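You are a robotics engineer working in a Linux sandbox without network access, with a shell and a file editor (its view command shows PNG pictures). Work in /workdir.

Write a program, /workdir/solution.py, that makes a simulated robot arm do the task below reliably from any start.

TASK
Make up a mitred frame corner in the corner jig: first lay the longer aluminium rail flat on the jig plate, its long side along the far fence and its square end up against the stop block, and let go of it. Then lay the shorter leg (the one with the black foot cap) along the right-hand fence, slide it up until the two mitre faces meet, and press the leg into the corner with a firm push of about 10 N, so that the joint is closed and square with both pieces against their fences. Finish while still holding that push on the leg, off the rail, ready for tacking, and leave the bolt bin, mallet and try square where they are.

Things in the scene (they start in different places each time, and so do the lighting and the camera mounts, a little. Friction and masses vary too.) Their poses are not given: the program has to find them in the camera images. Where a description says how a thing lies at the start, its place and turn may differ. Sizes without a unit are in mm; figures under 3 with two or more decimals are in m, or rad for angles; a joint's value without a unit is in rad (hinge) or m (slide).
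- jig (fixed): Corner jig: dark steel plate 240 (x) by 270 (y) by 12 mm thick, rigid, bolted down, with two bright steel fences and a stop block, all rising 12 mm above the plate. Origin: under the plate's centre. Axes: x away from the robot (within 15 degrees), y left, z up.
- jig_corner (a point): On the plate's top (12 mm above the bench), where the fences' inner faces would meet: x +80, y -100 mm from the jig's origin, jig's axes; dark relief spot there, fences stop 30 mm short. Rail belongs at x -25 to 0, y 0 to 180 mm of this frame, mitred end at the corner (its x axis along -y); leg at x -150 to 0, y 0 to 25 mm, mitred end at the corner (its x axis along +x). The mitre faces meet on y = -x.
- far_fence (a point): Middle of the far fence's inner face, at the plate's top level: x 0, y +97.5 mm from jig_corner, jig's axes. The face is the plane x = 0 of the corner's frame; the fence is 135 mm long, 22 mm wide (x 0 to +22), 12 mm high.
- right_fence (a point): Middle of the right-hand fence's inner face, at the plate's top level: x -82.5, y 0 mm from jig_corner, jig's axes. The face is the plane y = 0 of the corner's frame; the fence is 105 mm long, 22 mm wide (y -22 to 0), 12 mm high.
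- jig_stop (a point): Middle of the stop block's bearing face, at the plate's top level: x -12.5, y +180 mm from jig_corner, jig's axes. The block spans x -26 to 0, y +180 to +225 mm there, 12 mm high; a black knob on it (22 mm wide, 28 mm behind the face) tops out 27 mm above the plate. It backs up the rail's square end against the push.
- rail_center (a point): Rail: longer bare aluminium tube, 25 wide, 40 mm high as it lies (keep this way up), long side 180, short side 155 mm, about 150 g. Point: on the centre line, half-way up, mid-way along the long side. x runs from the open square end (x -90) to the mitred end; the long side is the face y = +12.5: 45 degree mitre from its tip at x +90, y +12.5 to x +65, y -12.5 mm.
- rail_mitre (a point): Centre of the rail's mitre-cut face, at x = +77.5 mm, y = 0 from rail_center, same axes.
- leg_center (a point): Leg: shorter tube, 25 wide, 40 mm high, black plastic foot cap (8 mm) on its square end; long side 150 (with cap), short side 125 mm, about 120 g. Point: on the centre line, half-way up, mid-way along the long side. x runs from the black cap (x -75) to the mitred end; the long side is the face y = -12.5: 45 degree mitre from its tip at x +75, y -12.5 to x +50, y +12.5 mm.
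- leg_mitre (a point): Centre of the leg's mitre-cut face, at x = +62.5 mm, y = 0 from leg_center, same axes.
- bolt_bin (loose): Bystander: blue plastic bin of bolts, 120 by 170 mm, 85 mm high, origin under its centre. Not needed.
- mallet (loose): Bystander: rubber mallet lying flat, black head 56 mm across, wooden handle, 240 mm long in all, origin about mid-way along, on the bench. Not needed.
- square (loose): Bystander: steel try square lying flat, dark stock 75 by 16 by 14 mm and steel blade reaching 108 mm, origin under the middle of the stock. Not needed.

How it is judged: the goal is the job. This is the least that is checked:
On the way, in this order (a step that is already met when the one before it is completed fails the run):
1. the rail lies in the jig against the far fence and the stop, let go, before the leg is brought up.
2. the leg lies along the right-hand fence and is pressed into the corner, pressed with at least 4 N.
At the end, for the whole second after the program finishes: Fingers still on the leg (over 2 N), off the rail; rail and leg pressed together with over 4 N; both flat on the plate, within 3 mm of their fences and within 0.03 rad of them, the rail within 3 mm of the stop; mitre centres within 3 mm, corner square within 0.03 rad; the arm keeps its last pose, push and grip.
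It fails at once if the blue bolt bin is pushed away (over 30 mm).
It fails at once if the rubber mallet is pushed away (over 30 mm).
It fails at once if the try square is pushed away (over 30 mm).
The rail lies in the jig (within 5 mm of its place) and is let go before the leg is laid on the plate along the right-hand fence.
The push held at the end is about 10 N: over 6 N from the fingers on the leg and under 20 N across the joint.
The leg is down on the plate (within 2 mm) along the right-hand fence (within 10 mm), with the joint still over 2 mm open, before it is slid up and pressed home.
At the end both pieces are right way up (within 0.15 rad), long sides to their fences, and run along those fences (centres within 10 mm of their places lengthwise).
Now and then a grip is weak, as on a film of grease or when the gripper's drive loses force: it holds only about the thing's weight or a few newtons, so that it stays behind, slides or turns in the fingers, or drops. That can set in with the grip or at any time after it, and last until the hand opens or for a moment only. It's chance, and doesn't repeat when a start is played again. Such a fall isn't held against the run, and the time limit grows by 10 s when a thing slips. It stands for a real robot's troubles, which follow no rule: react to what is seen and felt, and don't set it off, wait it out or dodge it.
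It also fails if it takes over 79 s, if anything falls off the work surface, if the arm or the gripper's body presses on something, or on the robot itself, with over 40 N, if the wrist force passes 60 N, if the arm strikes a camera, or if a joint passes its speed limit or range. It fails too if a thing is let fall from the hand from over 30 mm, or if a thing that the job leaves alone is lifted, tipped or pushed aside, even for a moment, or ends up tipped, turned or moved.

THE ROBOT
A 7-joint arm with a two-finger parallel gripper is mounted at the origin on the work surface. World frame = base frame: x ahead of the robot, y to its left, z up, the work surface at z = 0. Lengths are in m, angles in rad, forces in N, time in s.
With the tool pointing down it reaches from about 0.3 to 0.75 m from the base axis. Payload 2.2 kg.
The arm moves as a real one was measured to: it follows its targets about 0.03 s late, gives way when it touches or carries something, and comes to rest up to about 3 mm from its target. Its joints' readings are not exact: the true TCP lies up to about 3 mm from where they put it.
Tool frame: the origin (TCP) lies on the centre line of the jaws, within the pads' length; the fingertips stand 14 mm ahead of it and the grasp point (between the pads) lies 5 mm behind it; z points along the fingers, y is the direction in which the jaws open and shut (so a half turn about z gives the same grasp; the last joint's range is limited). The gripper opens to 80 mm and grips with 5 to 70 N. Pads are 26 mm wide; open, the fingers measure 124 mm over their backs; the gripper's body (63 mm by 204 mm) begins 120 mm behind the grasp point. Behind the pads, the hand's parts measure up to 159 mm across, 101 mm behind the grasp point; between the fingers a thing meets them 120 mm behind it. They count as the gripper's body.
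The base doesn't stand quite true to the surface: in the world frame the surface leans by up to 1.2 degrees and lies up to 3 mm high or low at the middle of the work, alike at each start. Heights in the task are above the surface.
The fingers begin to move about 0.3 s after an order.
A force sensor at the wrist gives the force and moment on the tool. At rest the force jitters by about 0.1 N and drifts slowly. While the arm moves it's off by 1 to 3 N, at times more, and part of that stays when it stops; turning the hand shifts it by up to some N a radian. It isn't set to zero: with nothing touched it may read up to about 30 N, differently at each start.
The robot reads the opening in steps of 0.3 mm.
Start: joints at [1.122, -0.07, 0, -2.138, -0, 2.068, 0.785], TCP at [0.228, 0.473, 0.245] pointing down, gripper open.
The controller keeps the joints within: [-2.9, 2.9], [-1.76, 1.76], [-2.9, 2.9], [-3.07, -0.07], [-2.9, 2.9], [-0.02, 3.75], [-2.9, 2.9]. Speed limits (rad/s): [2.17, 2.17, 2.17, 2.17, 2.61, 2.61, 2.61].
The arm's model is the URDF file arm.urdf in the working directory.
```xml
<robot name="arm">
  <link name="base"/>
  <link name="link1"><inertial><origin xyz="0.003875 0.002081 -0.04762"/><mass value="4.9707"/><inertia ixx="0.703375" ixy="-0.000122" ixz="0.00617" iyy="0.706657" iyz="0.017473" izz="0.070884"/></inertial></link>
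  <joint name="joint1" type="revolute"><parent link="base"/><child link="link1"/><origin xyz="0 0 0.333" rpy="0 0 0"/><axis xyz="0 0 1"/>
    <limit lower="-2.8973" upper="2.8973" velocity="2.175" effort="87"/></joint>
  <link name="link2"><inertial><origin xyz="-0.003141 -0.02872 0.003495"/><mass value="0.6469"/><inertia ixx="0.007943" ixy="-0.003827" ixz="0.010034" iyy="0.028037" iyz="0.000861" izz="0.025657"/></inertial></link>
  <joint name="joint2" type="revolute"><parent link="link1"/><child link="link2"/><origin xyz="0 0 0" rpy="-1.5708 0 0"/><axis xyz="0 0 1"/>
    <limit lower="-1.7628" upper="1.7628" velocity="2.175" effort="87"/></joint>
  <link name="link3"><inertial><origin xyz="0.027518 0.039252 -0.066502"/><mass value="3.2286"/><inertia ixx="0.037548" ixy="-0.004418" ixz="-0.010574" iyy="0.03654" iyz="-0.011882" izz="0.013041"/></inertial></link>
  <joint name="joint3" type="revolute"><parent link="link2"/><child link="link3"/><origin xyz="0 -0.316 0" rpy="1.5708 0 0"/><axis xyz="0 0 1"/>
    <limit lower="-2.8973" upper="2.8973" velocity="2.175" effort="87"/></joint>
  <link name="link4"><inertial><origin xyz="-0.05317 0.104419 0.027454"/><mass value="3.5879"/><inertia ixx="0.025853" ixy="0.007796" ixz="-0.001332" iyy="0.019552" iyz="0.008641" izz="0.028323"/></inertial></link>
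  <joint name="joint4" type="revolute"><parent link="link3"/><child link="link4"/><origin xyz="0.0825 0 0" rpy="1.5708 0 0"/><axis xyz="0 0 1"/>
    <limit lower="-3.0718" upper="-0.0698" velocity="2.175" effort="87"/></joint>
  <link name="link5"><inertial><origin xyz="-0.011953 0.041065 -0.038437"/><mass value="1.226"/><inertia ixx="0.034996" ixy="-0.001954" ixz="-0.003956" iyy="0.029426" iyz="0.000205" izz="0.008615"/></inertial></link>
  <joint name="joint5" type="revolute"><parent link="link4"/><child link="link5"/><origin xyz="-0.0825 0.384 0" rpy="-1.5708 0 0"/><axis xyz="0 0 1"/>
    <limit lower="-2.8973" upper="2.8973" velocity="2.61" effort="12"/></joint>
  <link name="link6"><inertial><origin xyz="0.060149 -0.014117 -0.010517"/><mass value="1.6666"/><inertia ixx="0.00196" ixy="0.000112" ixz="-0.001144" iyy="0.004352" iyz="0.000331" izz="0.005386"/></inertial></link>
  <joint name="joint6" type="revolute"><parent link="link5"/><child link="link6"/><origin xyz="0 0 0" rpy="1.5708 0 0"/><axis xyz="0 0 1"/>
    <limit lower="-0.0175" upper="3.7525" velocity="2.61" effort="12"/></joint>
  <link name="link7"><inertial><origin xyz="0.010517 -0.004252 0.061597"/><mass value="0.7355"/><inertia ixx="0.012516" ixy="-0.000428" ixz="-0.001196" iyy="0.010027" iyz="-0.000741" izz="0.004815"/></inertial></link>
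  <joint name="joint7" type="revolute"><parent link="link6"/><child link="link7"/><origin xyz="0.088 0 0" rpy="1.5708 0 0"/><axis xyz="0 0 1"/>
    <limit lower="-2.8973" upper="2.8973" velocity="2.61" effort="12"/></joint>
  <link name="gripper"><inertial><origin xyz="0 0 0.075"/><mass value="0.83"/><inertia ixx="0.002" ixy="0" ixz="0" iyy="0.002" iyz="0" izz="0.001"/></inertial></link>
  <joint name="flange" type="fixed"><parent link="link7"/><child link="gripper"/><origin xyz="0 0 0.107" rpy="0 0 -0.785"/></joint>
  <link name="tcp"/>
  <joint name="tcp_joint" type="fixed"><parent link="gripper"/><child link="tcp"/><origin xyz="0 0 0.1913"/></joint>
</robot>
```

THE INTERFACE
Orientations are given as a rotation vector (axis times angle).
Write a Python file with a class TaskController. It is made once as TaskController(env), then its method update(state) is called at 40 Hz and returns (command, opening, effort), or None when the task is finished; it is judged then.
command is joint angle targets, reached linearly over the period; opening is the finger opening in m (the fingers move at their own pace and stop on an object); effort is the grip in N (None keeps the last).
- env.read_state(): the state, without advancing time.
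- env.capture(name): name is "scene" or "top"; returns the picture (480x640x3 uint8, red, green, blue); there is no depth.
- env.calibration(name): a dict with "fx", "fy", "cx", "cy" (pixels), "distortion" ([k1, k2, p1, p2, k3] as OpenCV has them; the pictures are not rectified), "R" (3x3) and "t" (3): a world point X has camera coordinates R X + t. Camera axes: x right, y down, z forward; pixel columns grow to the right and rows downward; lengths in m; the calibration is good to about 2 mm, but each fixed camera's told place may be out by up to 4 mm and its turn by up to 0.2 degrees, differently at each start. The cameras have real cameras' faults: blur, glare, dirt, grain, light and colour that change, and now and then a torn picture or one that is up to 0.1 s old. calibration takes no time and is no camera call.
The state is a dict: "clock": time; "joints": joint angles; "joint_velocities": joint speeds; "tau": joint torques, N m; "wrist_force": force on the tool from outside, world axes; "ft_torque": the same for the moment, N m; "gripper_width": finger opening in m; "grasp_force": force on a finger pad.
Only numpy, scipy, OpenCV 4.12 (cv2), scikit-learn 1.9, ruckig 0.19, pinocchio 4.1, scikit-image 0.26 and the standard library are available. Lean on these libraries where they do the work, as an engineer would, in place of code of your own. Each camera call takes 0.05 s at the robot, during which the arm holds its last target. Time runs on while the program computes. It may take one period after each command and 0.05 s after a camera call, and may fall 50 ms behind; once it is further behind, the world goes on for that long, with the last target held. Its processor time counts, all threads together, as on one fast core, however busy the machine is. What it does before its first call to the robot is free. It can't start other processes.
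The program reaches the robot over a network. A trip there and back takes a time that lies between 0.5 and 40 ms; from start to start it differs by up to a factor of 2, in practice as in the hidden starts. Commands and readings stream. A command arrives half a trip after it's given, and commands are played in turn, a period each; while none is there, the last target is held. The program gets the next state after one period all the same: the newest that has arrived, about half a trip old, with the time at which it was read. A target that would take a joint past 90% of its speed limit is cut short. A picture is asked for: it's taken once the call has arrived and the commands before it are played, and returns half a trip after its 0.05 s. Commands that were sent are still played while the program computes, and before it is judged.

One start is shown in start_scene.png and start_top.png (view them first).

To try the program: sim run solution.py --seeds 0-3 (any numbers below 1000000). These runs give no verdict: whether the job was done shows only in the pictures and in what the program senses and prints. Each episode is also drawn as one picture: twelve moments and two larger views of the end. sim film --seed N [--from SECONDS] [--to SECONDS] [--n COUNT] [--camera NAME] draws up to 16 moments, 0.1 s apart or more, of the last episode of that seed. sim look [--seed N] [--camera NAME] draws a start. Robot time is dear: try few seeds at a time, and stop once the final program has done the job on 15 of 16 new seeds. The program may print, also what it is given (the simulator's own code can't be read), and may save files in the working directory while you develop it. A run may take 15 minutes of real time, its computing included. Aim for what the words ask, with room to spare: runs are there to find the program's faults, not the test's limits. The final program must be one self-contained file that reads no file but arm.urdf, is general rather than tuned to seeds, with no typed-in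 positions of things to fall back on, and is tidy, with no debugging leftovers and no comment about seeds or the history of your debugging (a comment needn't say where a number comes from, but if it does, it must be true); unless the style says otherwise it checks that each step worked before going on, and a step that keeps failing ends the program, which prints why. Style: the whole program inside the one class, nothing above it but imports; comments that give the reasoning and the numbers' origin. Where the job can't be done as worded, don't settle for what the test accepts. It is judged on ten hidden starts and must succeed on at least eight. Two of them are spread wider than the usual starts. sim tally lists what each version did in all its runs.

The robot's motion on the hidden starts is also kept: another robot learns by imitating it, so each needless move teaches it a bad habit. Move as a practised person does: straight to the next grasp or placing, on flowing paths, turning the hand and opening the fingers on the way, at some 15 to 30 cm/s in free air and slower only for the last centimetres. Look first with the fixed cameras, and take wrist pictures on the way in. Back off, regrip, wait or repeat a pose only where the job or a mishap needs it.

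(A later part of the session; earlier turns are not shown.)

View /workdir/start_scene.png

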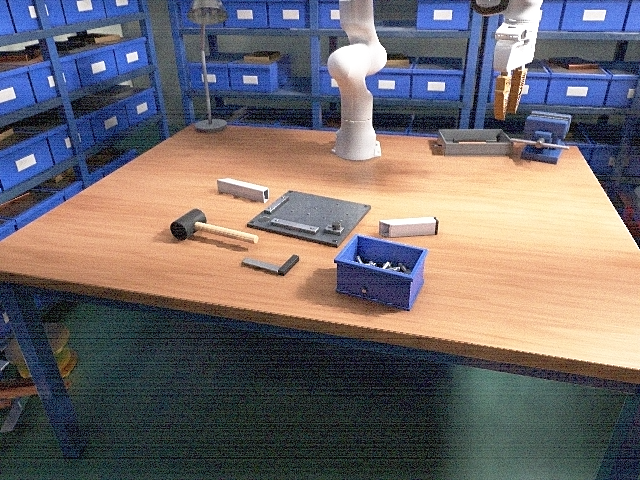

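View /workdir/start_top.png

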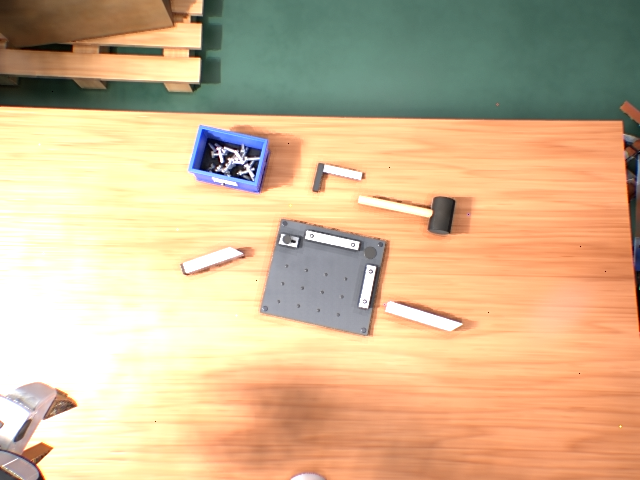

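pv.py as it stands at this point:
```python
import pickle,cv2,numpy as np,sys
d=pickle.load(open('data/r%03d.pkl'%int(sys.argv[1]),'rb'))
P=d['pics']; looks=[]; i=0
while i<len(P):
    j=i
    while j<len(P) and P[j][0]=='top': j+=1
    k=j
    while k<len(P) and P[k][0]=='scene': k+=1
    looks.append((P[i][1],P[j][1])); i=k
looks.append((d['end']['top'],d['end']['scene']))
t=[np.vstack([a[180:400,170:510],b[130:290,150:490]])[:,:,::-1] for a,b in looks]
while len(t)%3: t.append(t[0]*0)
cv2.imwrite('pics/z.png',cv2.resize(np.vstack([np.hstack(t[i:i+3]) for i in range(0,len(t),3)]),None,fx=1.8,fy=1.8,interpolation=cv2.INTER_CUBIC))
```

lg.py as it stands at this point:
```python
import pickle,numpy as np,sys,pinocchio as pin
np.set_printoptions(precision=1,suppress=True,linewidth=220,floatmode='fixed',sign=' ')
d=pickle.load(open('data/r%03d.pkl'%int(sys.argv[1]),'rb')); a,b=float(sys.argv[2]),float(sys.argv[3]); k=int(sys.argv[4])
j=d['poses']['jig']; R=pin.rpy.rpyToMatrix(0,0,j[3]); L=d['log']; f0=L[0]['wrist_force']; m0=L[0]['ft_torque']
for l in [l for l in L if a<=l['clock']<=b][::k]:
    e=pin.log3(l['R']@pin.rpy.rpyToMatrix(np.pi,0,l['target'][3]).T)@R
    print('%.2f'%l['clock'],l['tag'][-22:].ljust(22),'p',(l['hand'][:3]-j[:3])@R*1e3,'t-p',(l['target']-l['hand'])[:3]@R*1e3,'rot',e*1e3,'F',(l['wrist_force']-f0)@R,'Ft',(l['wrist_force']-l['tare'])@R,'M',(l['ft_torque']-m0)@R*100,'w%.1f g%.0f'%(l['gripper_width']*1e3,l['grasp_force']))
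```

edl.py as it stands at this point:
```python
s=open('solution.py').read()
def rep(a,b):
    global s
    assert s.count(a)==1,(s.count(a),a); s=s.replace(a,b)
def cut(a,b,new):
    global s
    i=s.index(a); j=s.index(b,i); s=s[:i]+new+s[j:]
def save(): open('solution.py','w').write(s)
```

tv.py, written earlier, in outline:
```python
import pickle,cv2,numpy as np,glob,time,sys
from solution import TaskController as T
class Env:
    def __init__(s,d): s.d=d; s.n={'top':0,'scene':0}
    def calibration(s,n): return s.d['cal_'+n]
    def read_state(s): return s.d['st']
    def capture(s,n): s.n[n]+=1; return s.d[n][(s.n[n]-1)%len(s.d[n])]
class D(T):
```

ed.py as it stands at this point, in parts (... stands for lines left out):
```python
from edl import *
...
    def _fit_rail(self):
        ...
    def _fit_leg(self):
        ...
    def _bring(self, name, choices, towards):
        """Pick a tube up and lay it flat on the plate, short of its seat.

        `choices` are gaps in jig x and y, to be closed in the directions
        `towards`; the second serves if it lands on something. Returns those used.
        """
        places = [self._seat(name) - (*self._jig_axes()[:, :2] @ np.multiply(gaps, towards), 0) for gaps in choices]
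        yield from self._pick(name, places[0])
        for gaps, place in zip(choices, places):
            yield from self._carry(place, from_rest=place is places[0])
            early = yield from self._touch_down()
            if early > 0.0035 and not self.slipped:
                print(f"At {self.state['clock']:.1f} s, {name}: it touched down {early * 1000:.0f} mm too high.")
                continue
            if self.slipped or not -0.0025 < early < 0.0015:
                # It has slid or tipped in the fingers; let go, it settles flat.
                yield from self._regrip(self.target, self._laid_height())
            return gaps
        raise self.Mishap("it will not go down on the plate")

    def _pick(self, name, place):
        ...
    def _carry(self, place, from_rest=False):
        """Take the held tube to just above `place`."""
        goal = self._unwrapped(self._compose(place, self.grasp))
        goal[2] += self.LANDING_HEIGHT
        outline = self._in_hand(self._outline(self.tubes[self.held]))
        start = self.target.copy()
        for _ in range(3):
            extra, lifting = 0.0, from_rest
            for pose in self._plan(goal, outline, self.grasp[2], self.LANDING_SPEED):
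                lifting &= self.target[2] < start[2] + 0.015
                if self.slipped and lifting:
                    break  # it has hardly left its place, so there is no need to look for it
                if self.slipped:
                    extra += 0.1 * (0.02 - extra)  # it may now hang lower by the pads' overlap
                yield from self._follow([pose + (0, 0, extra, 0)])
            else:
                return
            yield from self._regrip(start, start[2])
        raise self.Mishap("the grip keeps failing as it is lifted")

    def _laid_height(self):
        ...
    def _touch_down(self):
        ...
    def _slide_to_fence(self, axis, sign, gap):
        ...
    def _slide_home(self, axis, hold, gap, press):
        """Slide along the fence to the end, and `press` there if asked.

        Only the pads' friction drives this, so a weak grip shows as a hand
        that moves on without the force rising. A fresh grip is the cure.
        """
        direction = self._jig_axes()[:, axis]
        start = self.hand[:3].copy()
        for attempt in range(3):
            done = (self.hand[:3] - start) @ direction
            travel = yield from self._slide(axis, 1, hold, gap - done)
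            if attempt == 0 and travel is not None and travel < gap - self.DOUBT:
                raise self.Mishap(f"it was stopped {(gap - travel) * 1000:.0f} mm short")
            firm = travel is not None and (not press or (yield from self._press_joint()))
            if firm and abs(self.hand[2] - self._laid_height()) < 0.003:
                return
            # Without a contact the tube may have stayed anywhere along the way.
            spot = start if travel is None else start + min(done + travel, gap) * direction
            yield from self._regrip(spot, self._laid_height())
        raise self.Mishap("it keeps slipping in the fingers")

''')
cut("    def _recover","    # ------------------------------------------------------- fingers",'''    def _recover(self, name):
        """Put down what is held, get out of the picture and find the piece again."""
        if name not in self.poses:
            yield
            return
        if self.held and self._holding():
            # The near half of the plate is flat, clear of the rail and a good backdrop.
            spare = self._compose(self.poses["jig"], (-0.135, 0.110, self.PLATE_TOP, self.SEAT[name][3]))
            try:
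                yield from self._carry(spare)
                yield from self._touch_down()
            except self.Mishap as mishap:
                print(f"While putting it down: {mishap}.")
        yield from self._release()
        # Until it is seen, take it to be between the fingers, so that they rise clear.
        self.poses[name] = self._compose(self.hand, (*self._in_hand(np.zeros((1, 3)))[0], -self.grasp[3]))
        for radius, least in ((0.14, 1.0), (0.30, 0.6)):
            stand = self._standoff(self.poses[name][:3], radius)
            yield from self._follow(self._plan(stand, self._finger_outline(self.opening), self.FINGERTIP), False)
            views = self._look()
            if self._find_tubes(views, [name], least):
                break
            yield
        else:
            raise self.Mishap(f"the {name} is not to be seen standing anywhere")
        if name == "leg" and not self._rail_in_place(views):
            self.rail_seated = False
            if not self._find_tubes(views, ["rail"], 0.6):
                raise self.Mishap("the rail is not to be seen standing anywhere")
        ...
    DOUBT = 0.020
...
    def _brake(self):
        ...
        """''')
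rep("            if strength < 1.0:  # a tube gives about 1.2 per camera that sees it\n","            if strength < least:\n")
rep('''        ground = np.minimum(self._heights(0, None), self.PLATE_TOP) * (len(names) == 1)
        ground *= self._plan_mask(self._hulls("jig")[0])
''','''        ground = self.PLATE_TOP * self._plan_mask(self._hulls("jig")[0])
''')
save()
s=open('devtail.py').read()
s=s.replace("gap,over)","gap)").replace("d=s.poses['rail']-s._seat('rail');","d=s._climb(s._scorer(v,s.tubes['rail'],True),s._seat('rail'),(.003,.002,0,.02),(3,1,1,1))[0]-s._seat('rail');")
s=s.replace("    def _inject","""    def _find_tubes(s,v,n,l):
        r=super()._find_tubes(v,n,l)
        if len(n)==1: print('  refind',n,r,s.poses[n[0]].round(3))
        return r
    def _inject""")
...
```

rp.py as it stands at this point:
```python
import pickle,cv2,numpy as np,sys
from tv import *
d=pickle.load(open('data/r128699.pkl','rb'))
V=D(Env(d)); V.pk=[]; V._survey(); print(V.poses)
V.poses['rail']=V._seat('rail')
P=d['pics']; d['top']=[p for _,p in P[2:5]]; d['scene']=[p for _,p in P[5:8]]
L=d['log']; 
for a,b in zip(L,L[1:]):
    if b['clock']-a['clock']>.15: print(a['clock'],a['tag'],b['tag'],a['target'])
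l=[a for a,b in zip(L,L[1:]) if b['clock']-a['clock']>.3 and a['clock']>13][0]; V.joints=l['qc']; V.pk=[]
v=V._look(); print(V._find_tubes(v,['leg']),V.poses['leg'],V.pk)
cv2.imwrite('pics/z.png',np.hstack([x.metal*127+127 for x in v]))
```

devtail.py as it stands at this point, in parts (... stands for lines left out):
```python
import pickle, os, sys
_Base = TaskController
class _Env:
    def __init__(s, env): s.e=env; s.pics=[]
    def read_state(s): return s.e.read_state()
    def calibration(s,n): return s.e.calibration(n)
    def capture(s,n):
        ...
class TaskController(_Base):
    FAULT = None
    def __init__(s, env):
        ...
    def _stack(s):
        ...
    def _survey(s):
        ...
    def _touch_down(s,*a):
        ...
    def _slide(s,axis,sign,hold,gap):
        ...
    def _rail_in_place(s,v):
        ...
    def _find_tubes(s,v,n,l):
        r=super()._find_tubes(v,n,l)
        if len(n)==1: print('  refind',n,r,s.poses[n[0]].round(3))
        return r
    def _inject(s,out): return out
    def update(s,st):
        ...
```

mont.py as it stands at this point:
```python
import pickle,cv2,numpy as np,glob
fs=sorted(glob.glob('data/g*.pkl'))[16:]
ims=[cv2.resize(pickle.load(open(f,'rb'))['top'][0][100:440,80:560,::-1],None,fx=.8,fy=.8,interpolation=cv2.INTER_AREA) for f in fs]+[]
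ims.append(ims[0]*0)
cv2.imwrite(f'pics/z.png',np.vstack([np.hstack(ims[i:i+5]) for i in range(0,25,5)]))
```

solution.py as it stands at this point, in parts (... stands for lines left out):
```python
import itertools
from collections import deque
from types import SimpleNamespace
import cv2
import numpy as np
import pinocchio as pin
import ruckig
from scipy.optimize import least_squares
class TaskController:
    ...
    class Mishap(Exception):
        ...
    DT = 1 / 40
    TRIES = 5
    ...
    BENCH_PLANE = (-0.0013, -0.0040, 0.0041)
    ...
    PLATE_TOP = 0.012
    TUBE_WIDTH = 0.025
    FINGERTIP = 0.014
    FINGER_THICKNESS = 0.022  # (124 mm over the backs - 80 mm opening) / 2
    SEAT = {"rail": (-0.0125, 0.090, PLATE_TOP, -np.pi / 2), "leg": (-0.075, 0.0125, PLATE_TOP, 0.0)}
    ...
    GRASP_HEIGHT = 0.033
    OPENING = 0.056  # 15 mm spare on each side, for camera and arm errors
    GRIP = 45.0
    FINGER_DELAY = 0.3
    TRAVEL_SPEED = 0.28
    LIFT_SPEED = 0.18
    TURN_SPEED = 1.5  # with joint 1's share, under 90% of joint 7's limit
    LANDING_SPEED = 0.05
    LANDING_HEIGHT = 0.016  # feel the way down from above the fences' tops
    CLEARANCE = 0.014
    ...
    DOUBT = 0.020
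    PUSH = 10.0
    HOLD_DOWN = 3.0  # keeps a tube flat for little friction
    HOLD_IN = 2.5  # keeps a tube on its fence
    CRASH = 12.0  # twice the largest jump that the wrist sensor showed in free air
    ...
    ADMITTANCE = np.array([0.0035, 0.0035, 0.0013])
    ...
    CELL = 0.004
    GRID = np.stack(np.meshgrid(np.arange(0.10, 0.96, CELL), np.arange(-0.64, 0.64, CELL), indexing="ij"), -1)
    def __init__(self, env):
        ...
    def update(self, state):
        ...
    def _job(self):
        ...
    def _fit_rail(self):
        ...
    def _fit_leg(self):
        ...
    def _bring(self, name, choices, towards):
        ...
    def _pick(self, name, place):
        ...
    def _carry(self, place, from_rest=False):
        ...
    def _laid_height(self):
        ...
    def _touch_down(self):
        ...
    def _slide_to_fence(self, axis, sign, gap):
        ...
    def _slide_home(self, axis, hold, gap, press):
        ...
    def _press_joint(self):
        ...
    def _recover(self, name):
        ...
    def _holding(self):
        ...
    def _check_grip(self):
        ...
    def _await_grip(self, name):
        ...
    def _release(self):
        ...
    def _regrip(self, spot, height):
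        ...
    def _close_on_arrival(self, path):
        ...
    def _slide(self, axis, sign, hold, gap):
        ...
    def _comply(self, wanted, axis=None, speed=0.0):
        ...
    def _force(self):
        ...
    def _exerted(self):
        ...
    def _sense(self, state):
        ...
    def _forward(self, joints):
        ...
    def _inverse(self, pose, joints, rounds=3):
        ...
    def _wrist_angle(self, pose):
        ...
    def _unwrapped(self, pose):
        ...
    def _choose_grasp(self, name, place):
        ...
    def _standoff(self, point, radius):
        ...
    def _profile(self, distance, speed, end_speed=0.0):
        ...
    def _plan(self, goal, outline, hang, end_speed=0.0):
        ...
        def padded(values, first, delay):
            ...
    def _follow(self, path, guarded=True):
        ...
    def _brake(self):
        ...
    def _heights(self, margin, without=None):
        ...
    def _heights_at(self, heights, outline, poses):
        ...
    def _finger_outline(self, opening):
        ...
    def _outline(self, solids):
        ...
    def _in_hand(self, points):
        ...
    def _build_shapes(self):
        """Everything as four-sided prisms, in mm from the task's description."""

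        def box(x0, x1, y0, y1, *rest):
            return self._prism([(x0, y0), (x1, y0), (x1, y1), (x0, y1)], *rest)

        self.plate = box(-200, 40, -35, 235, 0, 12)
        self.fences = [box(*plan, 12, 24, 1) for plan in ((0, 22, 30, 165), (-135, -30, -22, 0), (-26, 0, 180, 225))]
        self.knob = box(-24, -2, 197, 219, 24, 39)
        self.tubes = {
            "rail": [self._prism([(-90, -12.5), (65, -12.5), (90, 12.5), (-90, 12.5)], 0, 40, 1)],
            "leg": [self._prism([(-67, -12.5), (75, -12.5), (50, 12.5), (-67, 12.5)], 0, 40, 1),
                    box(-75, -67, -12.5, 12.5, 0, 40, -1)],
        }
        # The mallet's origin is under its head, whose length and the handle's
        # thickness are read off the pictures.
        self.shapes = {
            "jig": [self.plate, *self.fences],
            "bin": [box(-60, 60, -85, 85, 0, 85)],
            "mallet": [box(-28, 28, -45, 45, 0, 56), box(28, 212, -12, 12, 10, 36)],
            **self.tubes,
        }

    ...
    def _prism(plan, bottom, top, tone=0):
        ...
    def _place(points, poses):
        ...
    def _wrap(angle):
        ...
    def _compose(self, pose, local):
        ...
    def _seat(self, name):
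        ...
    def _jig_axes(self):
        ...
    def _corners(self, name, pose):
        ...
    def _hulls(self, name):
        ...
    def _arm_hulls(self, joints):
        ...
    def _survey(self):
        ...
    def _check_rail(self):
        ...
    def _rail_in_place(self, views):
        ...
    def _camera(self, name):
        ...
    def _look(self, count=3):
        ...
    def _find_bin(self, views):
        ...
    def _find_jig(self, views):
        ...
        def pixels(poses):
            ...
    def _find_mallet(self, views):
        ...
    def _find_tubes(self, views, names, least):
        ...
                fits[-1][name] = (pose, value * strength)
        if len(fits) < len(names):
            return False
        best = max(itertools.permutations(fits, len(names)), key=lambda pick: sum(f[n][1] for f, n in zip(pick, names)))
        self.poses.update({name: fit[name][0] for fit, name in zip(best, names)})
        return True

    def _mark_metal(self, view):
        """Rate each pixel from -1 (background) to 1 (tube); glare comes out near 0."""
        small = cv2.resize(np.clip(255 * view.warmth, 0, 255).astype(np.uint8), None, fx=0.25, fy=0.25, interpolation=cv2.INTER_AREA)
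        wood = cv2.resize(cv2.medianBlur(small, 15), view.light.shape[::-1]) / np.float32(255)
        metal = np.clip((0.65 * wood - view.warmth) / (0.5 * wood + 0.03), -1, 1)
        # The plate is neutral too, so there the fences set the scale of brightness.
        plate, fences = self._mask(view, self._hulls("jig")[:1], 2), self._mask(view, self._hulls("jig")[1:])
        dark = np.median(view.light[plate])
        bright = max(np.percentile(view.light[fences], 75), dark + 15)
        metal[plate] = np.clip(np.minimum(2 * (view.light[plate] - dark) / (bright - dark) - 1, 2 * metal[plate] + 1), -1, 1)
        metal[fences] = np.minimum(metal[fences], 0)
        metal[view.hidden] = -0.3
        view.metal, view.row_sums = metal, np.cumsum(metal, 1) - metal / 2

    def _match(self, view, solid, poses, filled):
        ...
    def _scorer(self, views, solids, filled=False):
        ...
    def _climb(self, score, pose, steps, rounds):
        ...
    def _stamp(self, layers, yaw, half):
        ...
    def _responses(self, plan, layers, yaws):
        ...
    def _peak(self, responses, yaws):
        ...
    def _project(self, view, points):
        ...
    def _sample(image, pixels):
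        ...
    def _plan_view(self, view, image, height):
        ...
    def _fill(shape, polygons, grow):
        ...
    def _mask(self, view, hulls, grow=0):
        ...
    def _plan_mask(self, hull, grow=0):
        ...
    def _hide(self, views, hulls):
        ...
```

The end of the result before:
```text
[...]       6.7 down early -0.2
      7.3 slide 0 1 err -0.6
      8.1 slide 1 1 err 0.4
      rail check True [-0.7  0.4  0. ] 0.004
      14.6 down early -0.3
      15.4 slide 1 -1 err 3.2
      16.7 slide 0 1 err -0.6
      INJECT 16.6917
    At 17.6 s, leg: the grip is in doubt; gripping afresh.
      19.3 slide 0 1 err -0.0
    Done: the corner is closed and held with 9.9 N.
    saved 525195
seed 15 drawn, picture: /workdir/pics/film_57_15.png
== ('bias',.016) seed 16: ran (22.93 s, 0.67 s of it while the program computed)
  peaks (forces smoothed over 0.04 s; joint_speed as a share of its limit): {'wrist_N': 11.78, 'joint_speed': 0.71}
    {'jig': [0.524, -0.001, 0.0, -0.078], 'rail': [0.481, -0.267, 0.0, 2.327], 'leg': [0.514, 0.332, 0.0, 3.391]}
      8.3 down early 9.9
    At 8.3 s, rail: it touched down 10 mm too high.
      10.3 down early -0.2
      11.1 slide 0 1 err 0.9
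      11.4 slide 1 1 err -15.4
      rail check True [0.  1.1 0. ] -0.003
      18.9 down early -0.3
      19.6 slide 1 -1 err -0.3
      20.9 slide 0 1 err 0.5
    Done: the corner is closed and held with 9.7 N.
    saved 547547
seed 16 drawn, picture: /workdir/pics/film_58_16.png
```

```bash
cd /workdir; python3 pv.py 480912; python3 lg.py 480912 6.8 8.2 3; python3 lg.py 505294 14.5 17.2 3;
```

View /workdir/pics/z.png

View /workdir/pics/film_56_14.png

```text
6.81 ail/bring/carry/follow p [-105.6  -87.7   79.0] t-p [ 11.1  20.4   1.3] rot [ 0.6 -5.3 40.7] F [ 1.6 -0.1 -0.7] Ft [ 1.6 -0.1 -0.6] M [  0.1 -20.3  61.0] w22.8 g45
6.88 ail/bring/carry/follow p [-96.7 -68.9  78.9] t-p [ 11.2  20.6   1.4] rot [ 0.8 -5.4 40.7] F [-1.7 -0.1 -3.2] Ft [-1.6 -0.1 -3.1] M [ -1.9 -19.1  56.6] w22.8 g45
6.96 ail/bring/carry/follow p [-87.9 -50.1  78.9] t-p [ 11.3  20.6   1.4] rot [ 1.1 -5.4 40.6] F [-1.9  0.3 -4.3] Ft [-1.9  0.2 -4.2] M [ -1.4 -18.5  53.3] w22.8 g45
7.03 ail/bring/carry/follow p [-79.0 -31.2  78.9] t-p [ 11.4  20.6   1.4] rot [ 1.3 -5.5 40.6] F [ 1.6 -2.7 -2.6] Ft [ 1.7 -2.7 -2.4] M [ -2.0 -16.8  49.3] w22.8 g45
7.11 ail/bring/carry/follow p [-70.2 -12.3  78.8] t-p [ 11.6  20.6   1.4] rot [ 1.5 -5.5 40.5] F [-0.2 -0.2 -2.3] Ft [-0.1 -0.3 -2.2] M [ -1.2 -15.9  46.3] w22.8 g45
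7.18 ail/bring/carry/follow p [-61.4   6.6  78.8] t-p [ 11.5  20.3   1.5] rot [ 1.8 -5.5 39.7] F [ 0.0  0.5 -0.9] Ft [ 0.0  0.5 -0.8] M [  0.5 -16.5  43.8] w23.2 g19
7.26 ail/bring/carry/follow p [-52.4  25.3  79.0] t-p [ 10.7  18.8   6.7] rot [ 2.1 -6.2 37.0] F [-1.1  1.0 -0.1] Ft [-1.1  1.0  0.1] M [ -1.1 -12.5  38.6] w26.9 g0
7.33 ail/bring/carry/follow p [-43.4  43.4  82.0] t-p [  8.8  15.8   7.6] rot [ 2.5 -7.5 32.5] F [ 1.0 -0.4 -1.3] Ft [ 1.0 -0.5 -1.2] M [  4.8 -17.4  35.7] w27.9 g0
7.41 ail/bring/carry/follow p [-35.9  59.4  87.9] t-p [  6.9  11.7   3.8] rot [ 2.6 -7.0 26.0] F [-0.1  0.1  1.0] Ft [-0.0  0.1  1.1] M [ 10.5 -18.8  32.3] w27.9 g0
7.48 ail/bring/carry/follow p [-30.3  72.1  93.1] t-p [ 5.1  7.2 -1.5] rot [ 2.4 -5.4 18.2] F [ 0.4  0.8  3.0] Ft [ 0.5  0.8  3.1] M [ 12.7 -17.8  31.1] w27.6 g0
7.56 ail/bring/carry/follow p [-26.3  80.7  93.9] t-p [ 3.4  3.3 -4.7] rot [ 1.9 -3.4 11.0] F [-0.1  0.9  1.6] Ft [-0.0  0.9  1.7] M [ 12.2 -16.8  28.7] w22.5 g0
7.63 ing/carry/follow/brake p [-23.8  85.1  90.4] t-p [ 2.1  1.5 -2.3] rot [ 1.2 -1.7  6.3] F [ 0.2  0.1  1.0] Ft [ 0.2  0.0  1.1] M [  9.2 -23.1  28.2] w15.5 g0
7.71 ing/carry/follow/brake p [-22.9  86.6  85.7] t-p [ 2.0  1.8  2.4] rot [ 0.3  1.7  4.2] F [ 0.4  1.0 -1.2] Ft [ 0.5  0.9 -1.1] M [-2.3 -8.6 27.9] w8.1 g0
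7.78 ing/carry/follow/brake p [-21.4  87.4  84.8] t-p [ 1.0  1.9  3.3] rot [ 0.6  0.6  2.2] F [ 0.7 -0.0 -0.4] Ft [ 0.7 -0.1 -0.3] M [ -5.4 -11.3  27.9] w2.0 g0
7.86 recover/release        p [-19.6  88.7  86.8] t-p [-0.7  0.5  0.9] rot [ 1.6 -3.4  0.7] F [ 0.2  0.7  0.5] Ft [ 0.2  0.7  0.6] M [ -1.1 -17.6  27.5] w0.3 g0
7.93 recover/release        p [-19.5  89.5  87.7] t-p [-0.8 -0.6 -0.4] rot [ 1.5 -3.0  0.6] F [ 0.6  0.3  0.7] Ft [ 0.6  0.3  0.8] M [  2.4 -14.3  28.0] w0.3 g0
8.01 recover/release        p [-20.1  89.1  87.2] t-p [-0.1 -0.5 -0.4] rot [ 0.8 -1.2  0.4] F [ 0.2  0.1 -0.1] Ft [ 0.3  0.0  0.1] M [ -1.4 -10.7  28.5] w0.3 g0
8.08 recover/release        p [-20.3  88.3  86.6] t-p [ 0.1  0.1 -0.3] rot [-0.0 -0.3 -0.6] F [-0.1 -0.4 -0.1] Ft [-0.0 -0.4  0.0] M [-5.0 -9.7 27.8] w0.3 g0
8.16 recover/release        p [-20.4  87.9  86.2] t-p [ 0.2  0.4 -0.1] rot [-0.5  0.2 -1.0] F [ 0.3 -0.2  0.1] Ft [ 0.3 -0.2  0.2] M [ -4.9 -11.6  27.8] w0.3 g0
14.50 leg/bring/carry/follow p [-102.7  -50.6   78.9] t-p [-5.6 16.7  1.3] rot [ -1.5   3.2 -97.5] F [-1.7  0.7 -0.3] Ft [-2.2  0.4 -0.2] M [ 5.6 -7.5 34.3] w22.2 g45
14.57 leg/bring/carry/follow p [-106.8  -33.3   79.1] t-p [-5.2 15.4  1.0] rot [ -1.8   3.3 -90.1] F [-2.3 -0.5 -3.0] Ft [-2.8 -0.9 -2.9] M [ 9.5 -6.0 35.2] w22.2 g45
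14.65 leg/bring/carry/follow p [-110.8  -16.9   79.1] t-p [-4.4 12.8  1.0] rot [ -2.3   3.1 -77.7] F [-1.3 -1.4 -1.4] Ft [-1.7 -1.8 -1.2] M [15.6 -4.2 36.7] w22.2 g45
14.72 leg/bring/carry/follow p [-114.3   -2.6   79.0] t-p [-3.4  9.4  0.4] rot [ -2.7   2.6 -60.6] F [-0.6 -0.3 -2.2] Ft [-1.1 -0.7 -2.0] M [21.3 -2.6 38.1] w22.2 g45
14.80 leg/bring/carry/follow p [-117.2    8.6   78.7] t-p [-2.2  5.8 -1.6] rot [ -3.0   2.2 -40.9] F [-0.3  1.4 -2.0] Ft [-0.8  1.0 -1.8] M [24.7 -1.7 38.9] w22.2 g45
14.88 leg/bring/carry/follow p [-119.3   16.1   77.2] t-p [-1.1  2.7 -4.1] rot [ -2.7   1.9 -23.8] F [ 0.0  0.5 -0.8] Ft [-0.5  0.2 -0.7] M [25.0 -0.1 39.7] w22.2 g45
14.95 leg/bring/carry/follow p [-120.8   20.0   74.0] t-p [-0.1  0.8 -1.8] rot [ -2.2   1.4 -11.7] F [-0.8  0.9  1.1] Ft [-1.3  0.5  1.3] M [20.0 -1.0 39.3] w25.9 g0
15.03 leg/bring/carry/follow p [-121.3   21.2   71.2] t-p [ 0.3  0.3  0.9] rot [-2.4 -0.1 -4.4] F [-0.5 -0.0 -0.3] Ft [-1.0 -0.4 -0.2] M [14.9 -2.0 37.4] w27.6 g0
15.10 leg/bring/carry/follow p [-121.2   21.1   71.0] t-p [ 0.2  0.4  0.6] rot [-2.4 -0.9 -1.8] F [-0.0 -0.2  0.1] Ft [-0.5 -0.6  0.2] M [  9.1   3.8  39.1] w27.9 g0
15.18 /touch_down/touch_down p [-120.8   20.8   71.2] t-p [-0.2  0.7 -3.4] rot [-2.6 -1.5 -1.9] F [ 0.4 -0.3  0.6] Ft [ 0.9 -0.6  1.5] M [ 9.2 -9.2 38.1] w27.9 g0
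15.25 /touch_down/touch_down p [-121.2   20.8   70.0] t-p [ 0.2  0.7 -6.0] rot [-2.2 -0.3 -1.9] F [ 0.1  0.2  1.1] Ft [ 0.6 -0.6  1.5] M [11.2 -3.8 38.3] w25.9 g0
15.32 /touch_down/touch_down p [-121.5   20.9   66.0] t-p [ 0.5  0.6 -5.7] rot [-1.9  0.7 -1.9] F [ 1.5  0.6 -0.2] Ft [ 1.8 -0.2  0.1] M [10.7 -4.6 37.2] w19.5 g0
15.40 g/bring/regrip/release p [-120.6   20.7   62.9] t-p [-0.5  0.6 -1.6] rot [-2.5 -1.7 -1.8] F [-4.8  0.4 15.5] Ft [-4.5 -0.4 15.8] M [  16.4  147.7   36.8] w12.4 g9
15.47 g/bring/regrip/release p [-119.9   20.3   64.1] t-p [-1.3  0.9 -1.8] rot [-3.2 -4.4 -2.0] F [-2.0 -0.1  8.2] Ft [-1.7 -1.0  8.5] M [ 11.5  52.5  37.9] w5.0 g4
15.55 g/bring/regrip/release p [-119.7   20.2   64.4] t-p [-1.6  0.9 -1.1] rot [-3.3 -5.1 -1.8] F [-0.7  0.1  6.1] Ft [-0.4 -0.8  6.4] M [ 19.4  18.3  36.3] w1.0 g3
15.62 g/bring/regrip/release p [-119.6   20.1   64.5] t-p [-1.8  0.8 -0.2] rot [-3.4 -5.3 -1.8] F [-0.6  0.2  5.5] Ft [-0.3 -0.7  5.8] M [  9.8  19.6  37.0] w0.3 g3
15.70 g/bring/regrip/release p [-119.7   20.1   64.9] t-p [-1.7  0.8 -0.6] rot [-3.4 -5.2 -1.8] F [-0.1  0.1  3.8] Ft [ 0.2 -0.7  4.1] M [ 11.8   2.2  37.7] w1.3 g2
15.78 g/bring/regrip/release p [-119.8   20.1   65.0] t-p [-1.6  0.8 -0.7] rot [-3.3 -5.0 -1.8] F [ 0.1 -0.0  3.0] Ft [ 0.4 -0.9  3.2] M [ 8.2 -5.4 37.3] w6.7 g2
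15.85 g/bring/regrip/release p [-119.8   20.1   65.0] t-p [-1.6  0.8 -0.7] rot [-3.3 -5.0 -1.8] F [ 0.2  0.0  3.0] Ft [ 0.4 -0.8  3.3] M [ 4.1 -3.9 37.9] w13.8 g2
15.93 g/bring/regrip/release p [-119.8   20.1   65.0] t-p [-1.6  0.9 -0.7] rot [-3.3 -5.0 -1.8] F [ 0.1 -0.5  2.6] Ft [ 0.4 -1.3  2.9] M [-10.4  -5.6  36.3] w21.2 g1
16.00 g/bring/regrip/release p [-119.9   20.0   65.0] t-p [-1.6  1.0 -0.7] rot [-3.3 -4.9 -1.9] F [ 0.4 -0.0  1.8] Ft [ 0.6 -0.8  2.0] M [  6.0 -16.5  36.0] w28.6 g1
16.07 lose_on_arrival/follow p [-119.9   20.0   65.0] t-p [-1.6  1.0 -0.7] rot [-3.3 -4.9 -1.9] F [ 0.5  0.1  1.0] Ft [ 0.8 -0.7  1.2] M [  9.7 -18.1  37.2] w36.0 g0
16.15 lose_on_arrival/follow p [-120.2   20.0   64.8] t-p [-1.2  0.9 -1.2] rot [-3.1 -4.3 -1.9] F [ 0.2  0.1  0.2] Ft [ 0.5 -0.7  0.5] M [ 9.3 -7.5 37.4] w43.7 g0
16.23 lose_on_arrival/follow p [-121.1   20.2   64.1] t-p [-0.3  0.7 -2.9] rot [-2.7 -2.4 -1.9] F [ 0.1  0.3  0.2] Ft [ 0.4 -0.5  0.5] M [10.1 -4.6 37.7] w51.1 g0
16.30 lose_on_arrival/follow p [-121.9   20.4   62.6] t-p [ 0.4  0.5 -5.3] rot [-2.1  0.1 -1.8] F [ 0.0  0.5  0.1] Ft [ 0.3 -0.4  0.4] M [11.8 -1.2 37.6] w55.1 g0
16.38 lose_on_arrival/follow p [-121.8   20.4   59.3] t-p [ 0.4  0.5 -6.6] rot [-1.9  0.5 -1.8] F [ 0.3  0.5  0.4] Ft [ 0.6 -0.3  0.7] M [10.0 -5.1 37.4] w55.8 g0
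16.45 lose_on_arrival/follow p [-121.8   20.4   54.0] t-p [ 0.4  0.6 -5.6] rot [-1.9  0.7 -1.8] F [ 0.5 -0.6  0.5] Ft [ 0.7 -1.4  0.8] M [ 9.6 -5.9 37.5] w56.1 g0
16.52 lose_on_arrival/follow p [-121.8   20.4   48.3] t-p [ 0.4  0.6 -2.9] rot [-1.8  1.0 -1.8] F [-0.1  0.5 -0.6] Ft [ 0.2 -0.3 -0.3] M [ 9.7 -3.6 38.1] w56.1 g0
16.60 lose_on_arrival/follow p [-121.6   20.3   44.4] t-p [ 0.2  0.7 -0.1] rot [-1.9  0.4 -1.8] F [ 0.4  0.9 -0.9] Ft [ 0.7  0.1 -0.7] M [10.0 -5.5 36.7] w56.1 g0
16.68 lose_on_arrival/follow p [-121.3   20.2   43.2] t-p [-0.1  0.7  0.9] rot [-2.1 -0.4 -1.8] F [ 0.4  0.2 -0.7] Ft [ 0.7 -0.7 -0.4] M [ 9.9 -5.5 37.2] w56.1 g0
16.75 ring/regrip/await_grip p [-121.2   20.2   43.3] t-p [-0.2  0.7  0.8] rot [-2.2 -0.7 -1.8] F [ 0.3  0.2  0.3] Ft [-0.2 -0.1  0.9] M [ 9.3 -5.7 38.5] w55.4 g0
16.82 ring/regrip/await_grip p [-121.2   20.2   43.3] t-p [-0.2  0.7  0.8] rot [-2.2 -0.8 -1.8] F [ 0.2  0.2  0.2] Ft [-0.3 -0.1  0.8] M [ 9.4 -6.0 38.5] w49.7 g0
16.90 ring/regrip/await_grip p [-121.2   20.2   43.3] t-p [-0.2  0.7  0.8] rot [-2.2 -0.8 -1.8] F [ 0.2 -0.0  0.4] Ft [-0.3 -0.3  1.0] M [ 9.3 -6.2 38.5] w42.7 g0
16.98 ring/regrip/await_grip p [-121.2   20.2   43.3] t-p [-0.2  0.7  0.8] rot [-2.2 -0.8 -1.8] F [ 0.2  0.3  0.2] Ft [-0.3  0.0  0.8] M [ 9.9 -3.2 38.1] w35.3 g0
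17.05 ring/regrip/await_grip p [-121.2   20.2   43.3] t-p [-0.2  0.8  0.8] rot [-2.2 -0.8 -1.8] F [ 0.4 -0.1  0.2] Ft [-0.1 -0.4  0.8] M [ 6.5 -9.2 36.4] w27.9 g0
17.12 ring/regrip/await_grip p [-121.2   20.2   43.3] t-p [-0.3  0.7  0.8] rot [-2.1 -0.8 -1.8] F [ 0.0  0.4  0.3] Ft [-0.5  0.1  0.9] M [15.1 -2.8 38.9] w22.2 g45
17.20 nce/slide/slide/comply p [-121.2   20.2   43.3] t-p [-0.3  0.6  0.7] rot [-2.1 -0.8 -1.8] F [ 0.2  0.4  0.2] Ft [-0.3  0.0  0.9] M [14.9 -3.0 37.6] w22.2 g45
```

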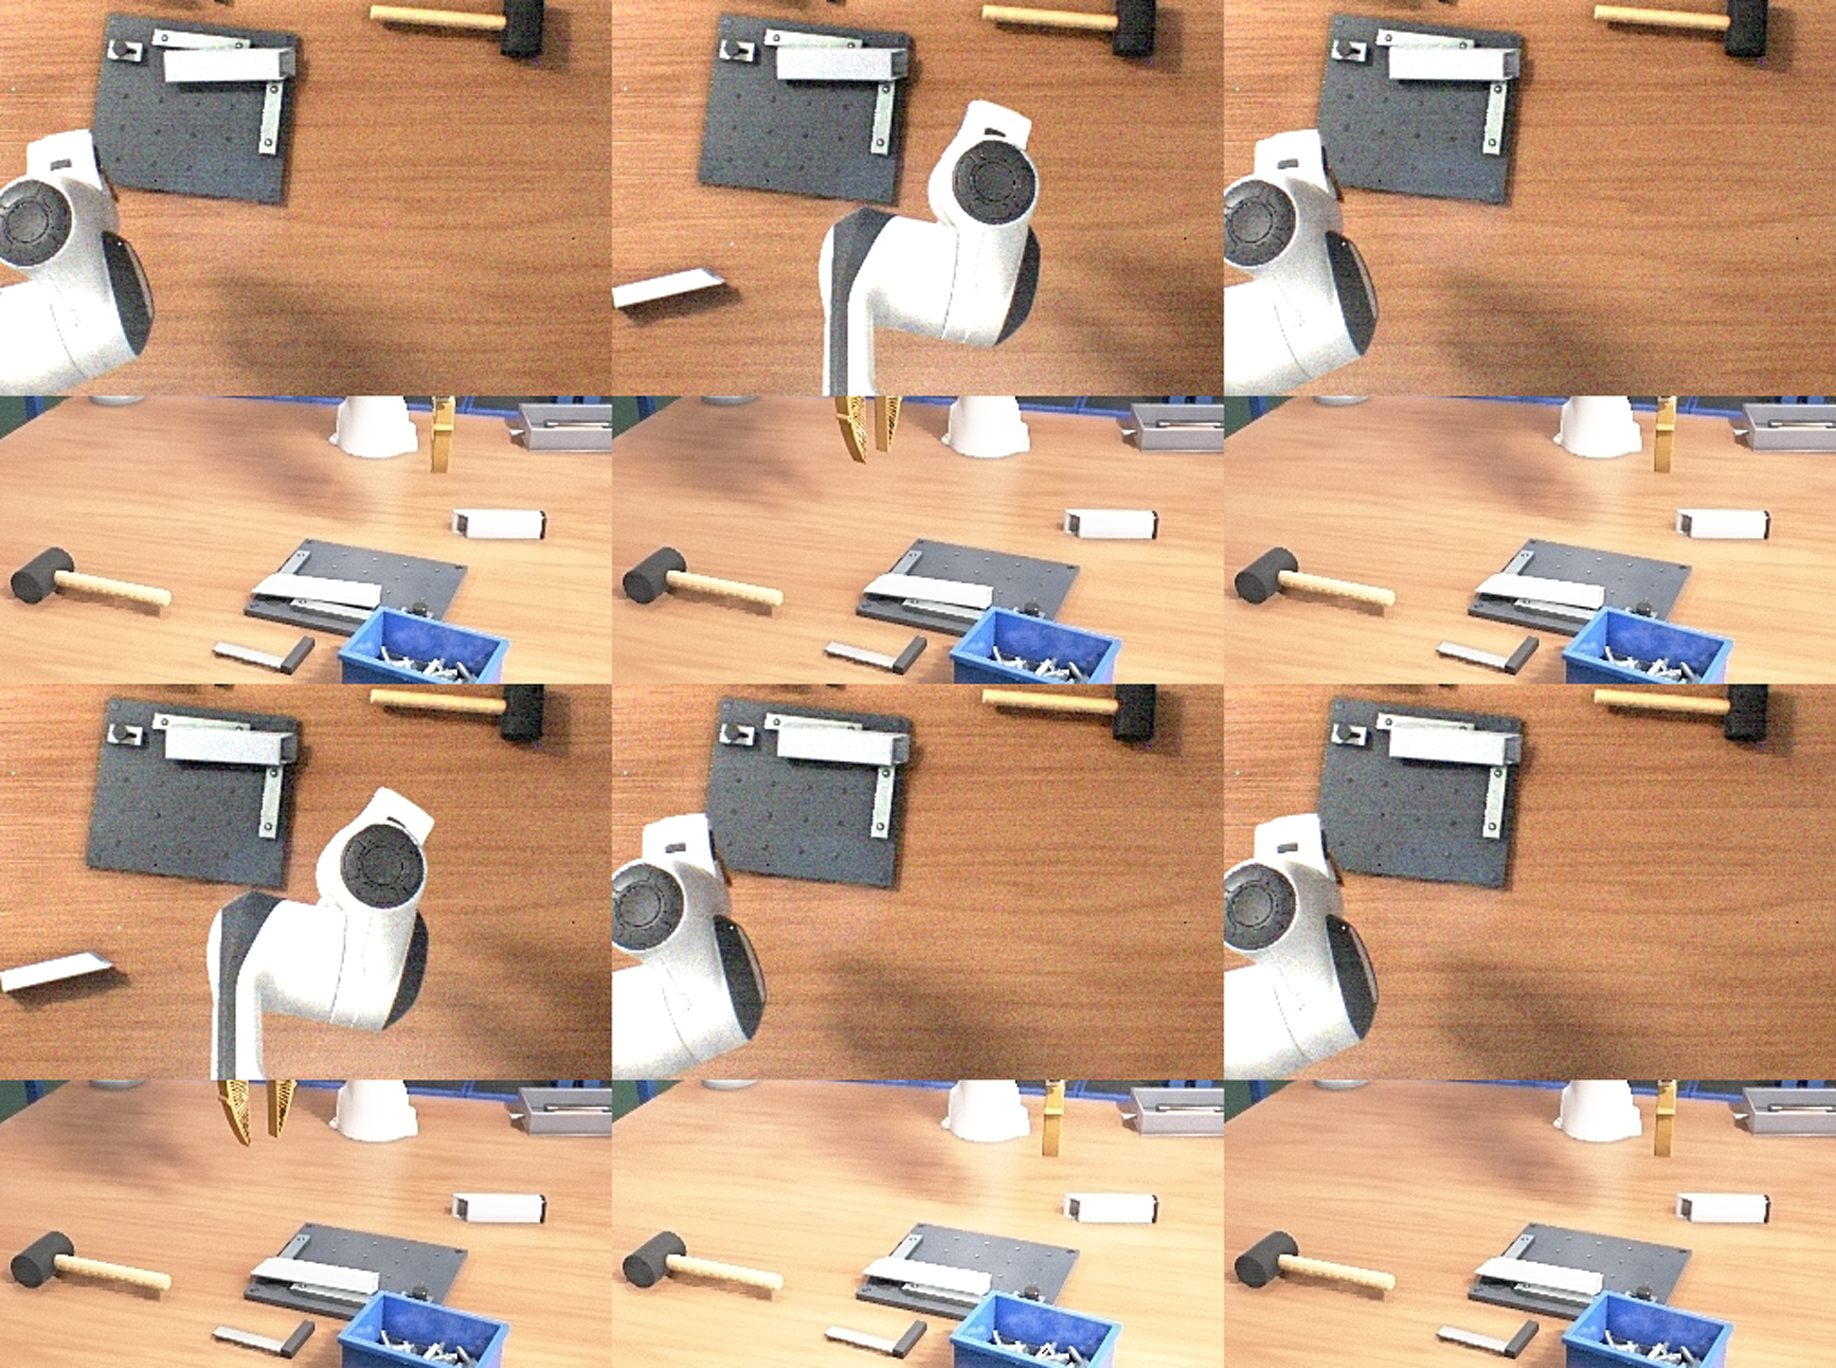

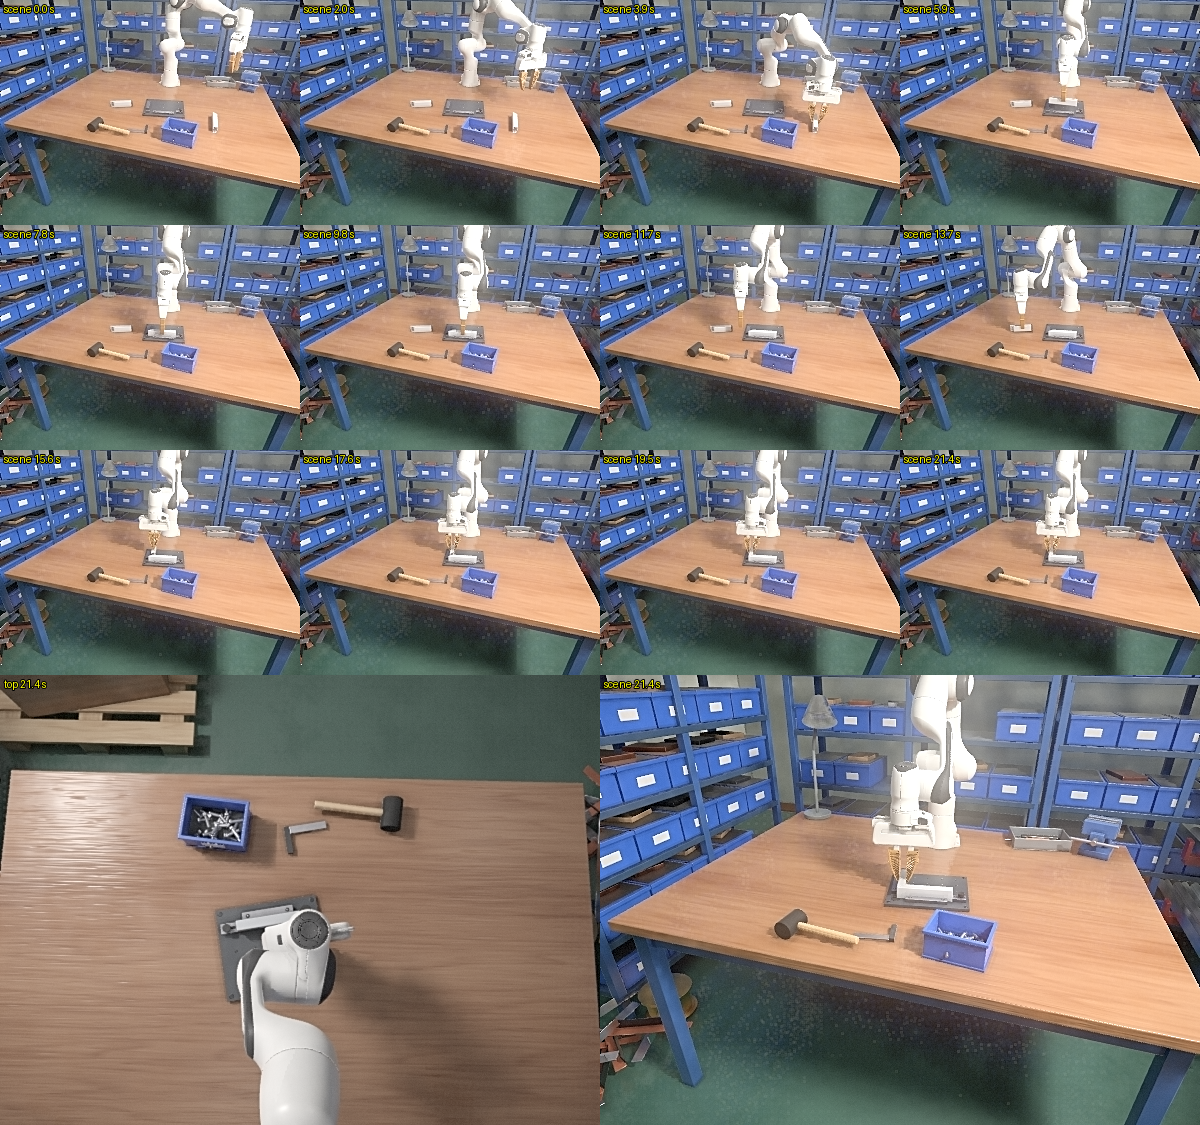

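```bash
cd /workdir; cat > ed.py <<'E'
from edl import *
rep('''            if self._find_tubes(views, [name], least):
                break''','''            if self._find_again(views, name, least):
                break''')
rep('if not self._find_tubes(views, ["rail"], 0.6):','if not self._find_again(views, "rail", 0.6):')
rep('the {name} is not to be seen standing anywhere','the {name} is nowhere to be seen')
rep('the rail is not to be seen standing anywhere','the rail is nowhere to be seen')
rep('''    def _mark_metal(self, view):''','''    def _find_again(self, views, name, least):
        """Find a tube after a mishap, which may have left it propped up or on its side."""
        if not self._find_tubes(views, [name], least):
            return False
        heights = self._heights(0, without=name)
        underside = self._outline(self.tubes[name]) * (0.9, 0.5, 0)

        def settled(solids, pose):
            for steps in ((0.005, 0.003, 0, 0.04), (0.002, 0.001, 0, 0.01)):
                # Each half rests on the highest thing under it.
                pose[2] = self._heights_at(heights, underside, pose).reshape(2, -1).max(1).mean()
                pose, value = self._climb(self._scorer(views, solids, True), pose, steps, (3, 1, 1))
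            return pose, value

        upright = max((settled(self.tubes[name], self.poses[name] + (0, 0, 0, flip)) for flip in (0, np.pi)), key=lambda fit: fit[1])
        toppled = settled([self.toppled[name]], self.poses[name].copy())
        if toppled[1] > 1.1 * upright[1]:
            # Standing it up takes a roll of the hand that would put its body on the bench.
            raise self.Mishap(f"the {name} has fallen on its side")
        self.poses[name] = upright[0]
        return True

    def _mark_metal(self, view):''')
rep('''        # The mallet's origin''','''        self.toppled = {"rail": box(-84, 84, -20, 20, 0, 25, 1), "leg": box(-65, 65, -20, 20, 0, 25, 1)}
        # The mallet's origin''')
rep('''        for gaps, place in zip(choices, places):
''','''        propped = min(abs(self.poses[name][2] - level) for level in (0, self.PLATE_TOP)) > 0.001
        for gaps, place in zip(choices, places):
''')
rep('''            if early > 0.0035 and not self.slipped:''','''            askew = self.slipped or propped
            if early > 0.0035 and not askew:''')
rep("            if self.slipped or not -0.0025","            if askew or not -0.0025")
rep('''            extra, lifting = 0.0, from_rest
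''','''            raised, lifting = 0.0, from_rest
''')
cut("                if self.slipped:\n                    extra","            else:\n                return",'''                # After a slip it may hang lower by the pads' overlap. Lift only once
                # the grip is firm again, or the lift itself would shake it out.
                if self.slipped and self.state["grasp_force"] > 0.8 * self.GRIP:
                    raised = min(raised + 0.04 * self.DT, 0.016)
                yield from self._follow([pose + (0, 0, raised, 0)])
''')
save()
s=open('devtail.py').read().replace("_find_tubes","_find_again").replace("if len(n)==1: ","").replace("n[0]","n")
open('devtail.py','w').write(s)
E
python3 ed.py; cat > rp.py <<'E'
import pickle,cv2,numpy as np,sys,glob
from tv import *
class X(D):
    def _climb(s,sc,p,st,r):
        o=T._climb(s,sc,p,st,r)
        if st[0]==.002: s.v.append(round(o[1]))
        return o
def again(V,v,n):
    V.v=[];V.pk=[]; t=time.time()
    try: r=V._find_again(v,n,.6)
    except V.Mishap as e: r=e
    return r,V.v,round(V.v[2]/max(V.v[:2]),2) if V.v else None,round(time.time()-t,2)
R=[];S=[]
for f in sorted(glob.glob('data/g*.pkl')):
    d=pickle.load(open(f,'rb')); V=X(Env(d)); V.pk=[];V.v=[]; V._survey(); v=V._look(); p=dict(V.poses)
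    for n in('rail','leg'):
        o=again(V,v,n); R.append(o[2]); e=V.poses[n]-p[n]; e[3]=V._wrap(e[3])
        if np.abs(e[:3]).max()>.003 or abs(e[3])>.04 or o[2]>.9: print(f,n,o,e)
    S.append(V._rail_in_place(v))
print(np.sort(R)[-10:],any(S))
for f,n in(('480912','rail'),('128699','rail'),('54933','rail'),('000','rail')):
    d=pickle.load(open(f'data/r{f}.pkl','rb')); V=X(Env(d)); V.pk=[];V.v=[]; V._survey()
    P=d['pics'];L=d['log']; ls=[a for a,b in zip(L,L[1:]) if b['clock']-a['clock']>.3 and 'recover' in a['tag']]
    idx=[i for i in range(len(P)-5) if [x[0] for x in P[i:i+6]]==['top']*3+['scene']*3]
    for l,i in zip(ls,idx):
        d['top']=[p for _,p in P[i:i+3]]; d['scene']=[p for _,p in P[i+3:i+6]]; V.joints=l['qc']
        v=V._look(); print(f,l['clock'],again(V,v,n),V.poses[n],V._rail_in_place(v))
E
python3 rp.py
```

```text
data/g09.pkl leg (True, [145, 128, 134], 0.92, 0.19) [ 0.001 -0.001  0.     0.03 ]
data/g15.pkl leg (True, [170, 146, 154], 0.91, 0.19) [0. 0. 0. 0.]
data/g16.pkl leg (True, [152, 131, 160], 1.05, 0.2) [-0.001 -0.001  0.     0.045]
data/g18.pkl leg (True, [150, 132, 150], 1.0, 0.18) [-0.     0.     0.     0.003]
data/g22.pkl leg (True, [202, 172, 184], 0.91, 0.16) [ 0.001 -0.001  0.    -0.005]
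data/g26.pkl rail (Mishap('the rail has fallen on its side'), [165, 155, 212], 1.28, 0.17) [ 0.    -0.     0.    -0.002]
data/g27.pkl leg (Mishap('the leg has fallen on its side'), [171, 152, 191], 1.12, 0.17) [0. 0. 0. 0.]
data/g31.pkl rail (Mishap('the rail has fallen on its side'), [193, 184, 224], 1.16, 0.18) [0.    0.    0.    0.005]
data/g36.pkl rail (True, [185, 172, 196], 1.06, 0.15) [0. 0. 0. 0.]
[0.89 0.91 0.91 0.92 1.   1.05 1.06 1.12 1.16 1.28] False
480912 10.4833 (Mishap('the rail has fallen on its side'), [95, 81, 235], 2.47, 0.24) [0.684 0.053 0.012 4.631] False
480912 15.4 (Mishap('the rail has fallen on its side'), [67, 65, 175], 2.61, 0.23) [0.691 0.068 0.012 4.511] False
480912 20.3167 (Mishap('the rail has fallen on its side'), [61, 65, 170], 2.62, 0.24) [0.685 0.07  0.012 1.26 ] False
480912 25.1083 (Mishap('the rail has fallen on its side'), [88, 53, 174], 1.98, 0.18) [0.691 0.066 0.012 4.514] False
480912 30.0417 (Mishap('the rail has fallen on its side'), [87, 75, 169], 1.94, 0.17) [0.691 0.066 0.012 4.512] False
128699 14.5667 (True, [201, 128, 167], 0.83, 0.19) [0.551 0.    0.012 4.847] True
128699 25.4 (True, [188, 123, 154], 0.82, 0.2) [0.551 0.    0.012 4.851] True
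128699 49.675 (True, [124, 125, 115], 0.92, 0.25) [ 0.491 -0.002  0.018  2.923] True
128699 56.9083 (True, [160, 154, 114], 0.71, 0.25) [ 0.479 -0.025  0.012  5.717] False
128699 64.7583 (Mishap('the rail has fallen on its side'), [114, 108, 159], 1.39, 0.25) [ 0.546 -0.001  0.012  4.822] False
54933 12.2083 (True, [289, 258, 97], 0.34, 0.16) [ 0.61  -0.014  0.012  4.536] False
000 11.6417 (True, [255, 233, 88], 0.35, 0.18) [ 0.529 -0.051  0.012  4.478] False
```

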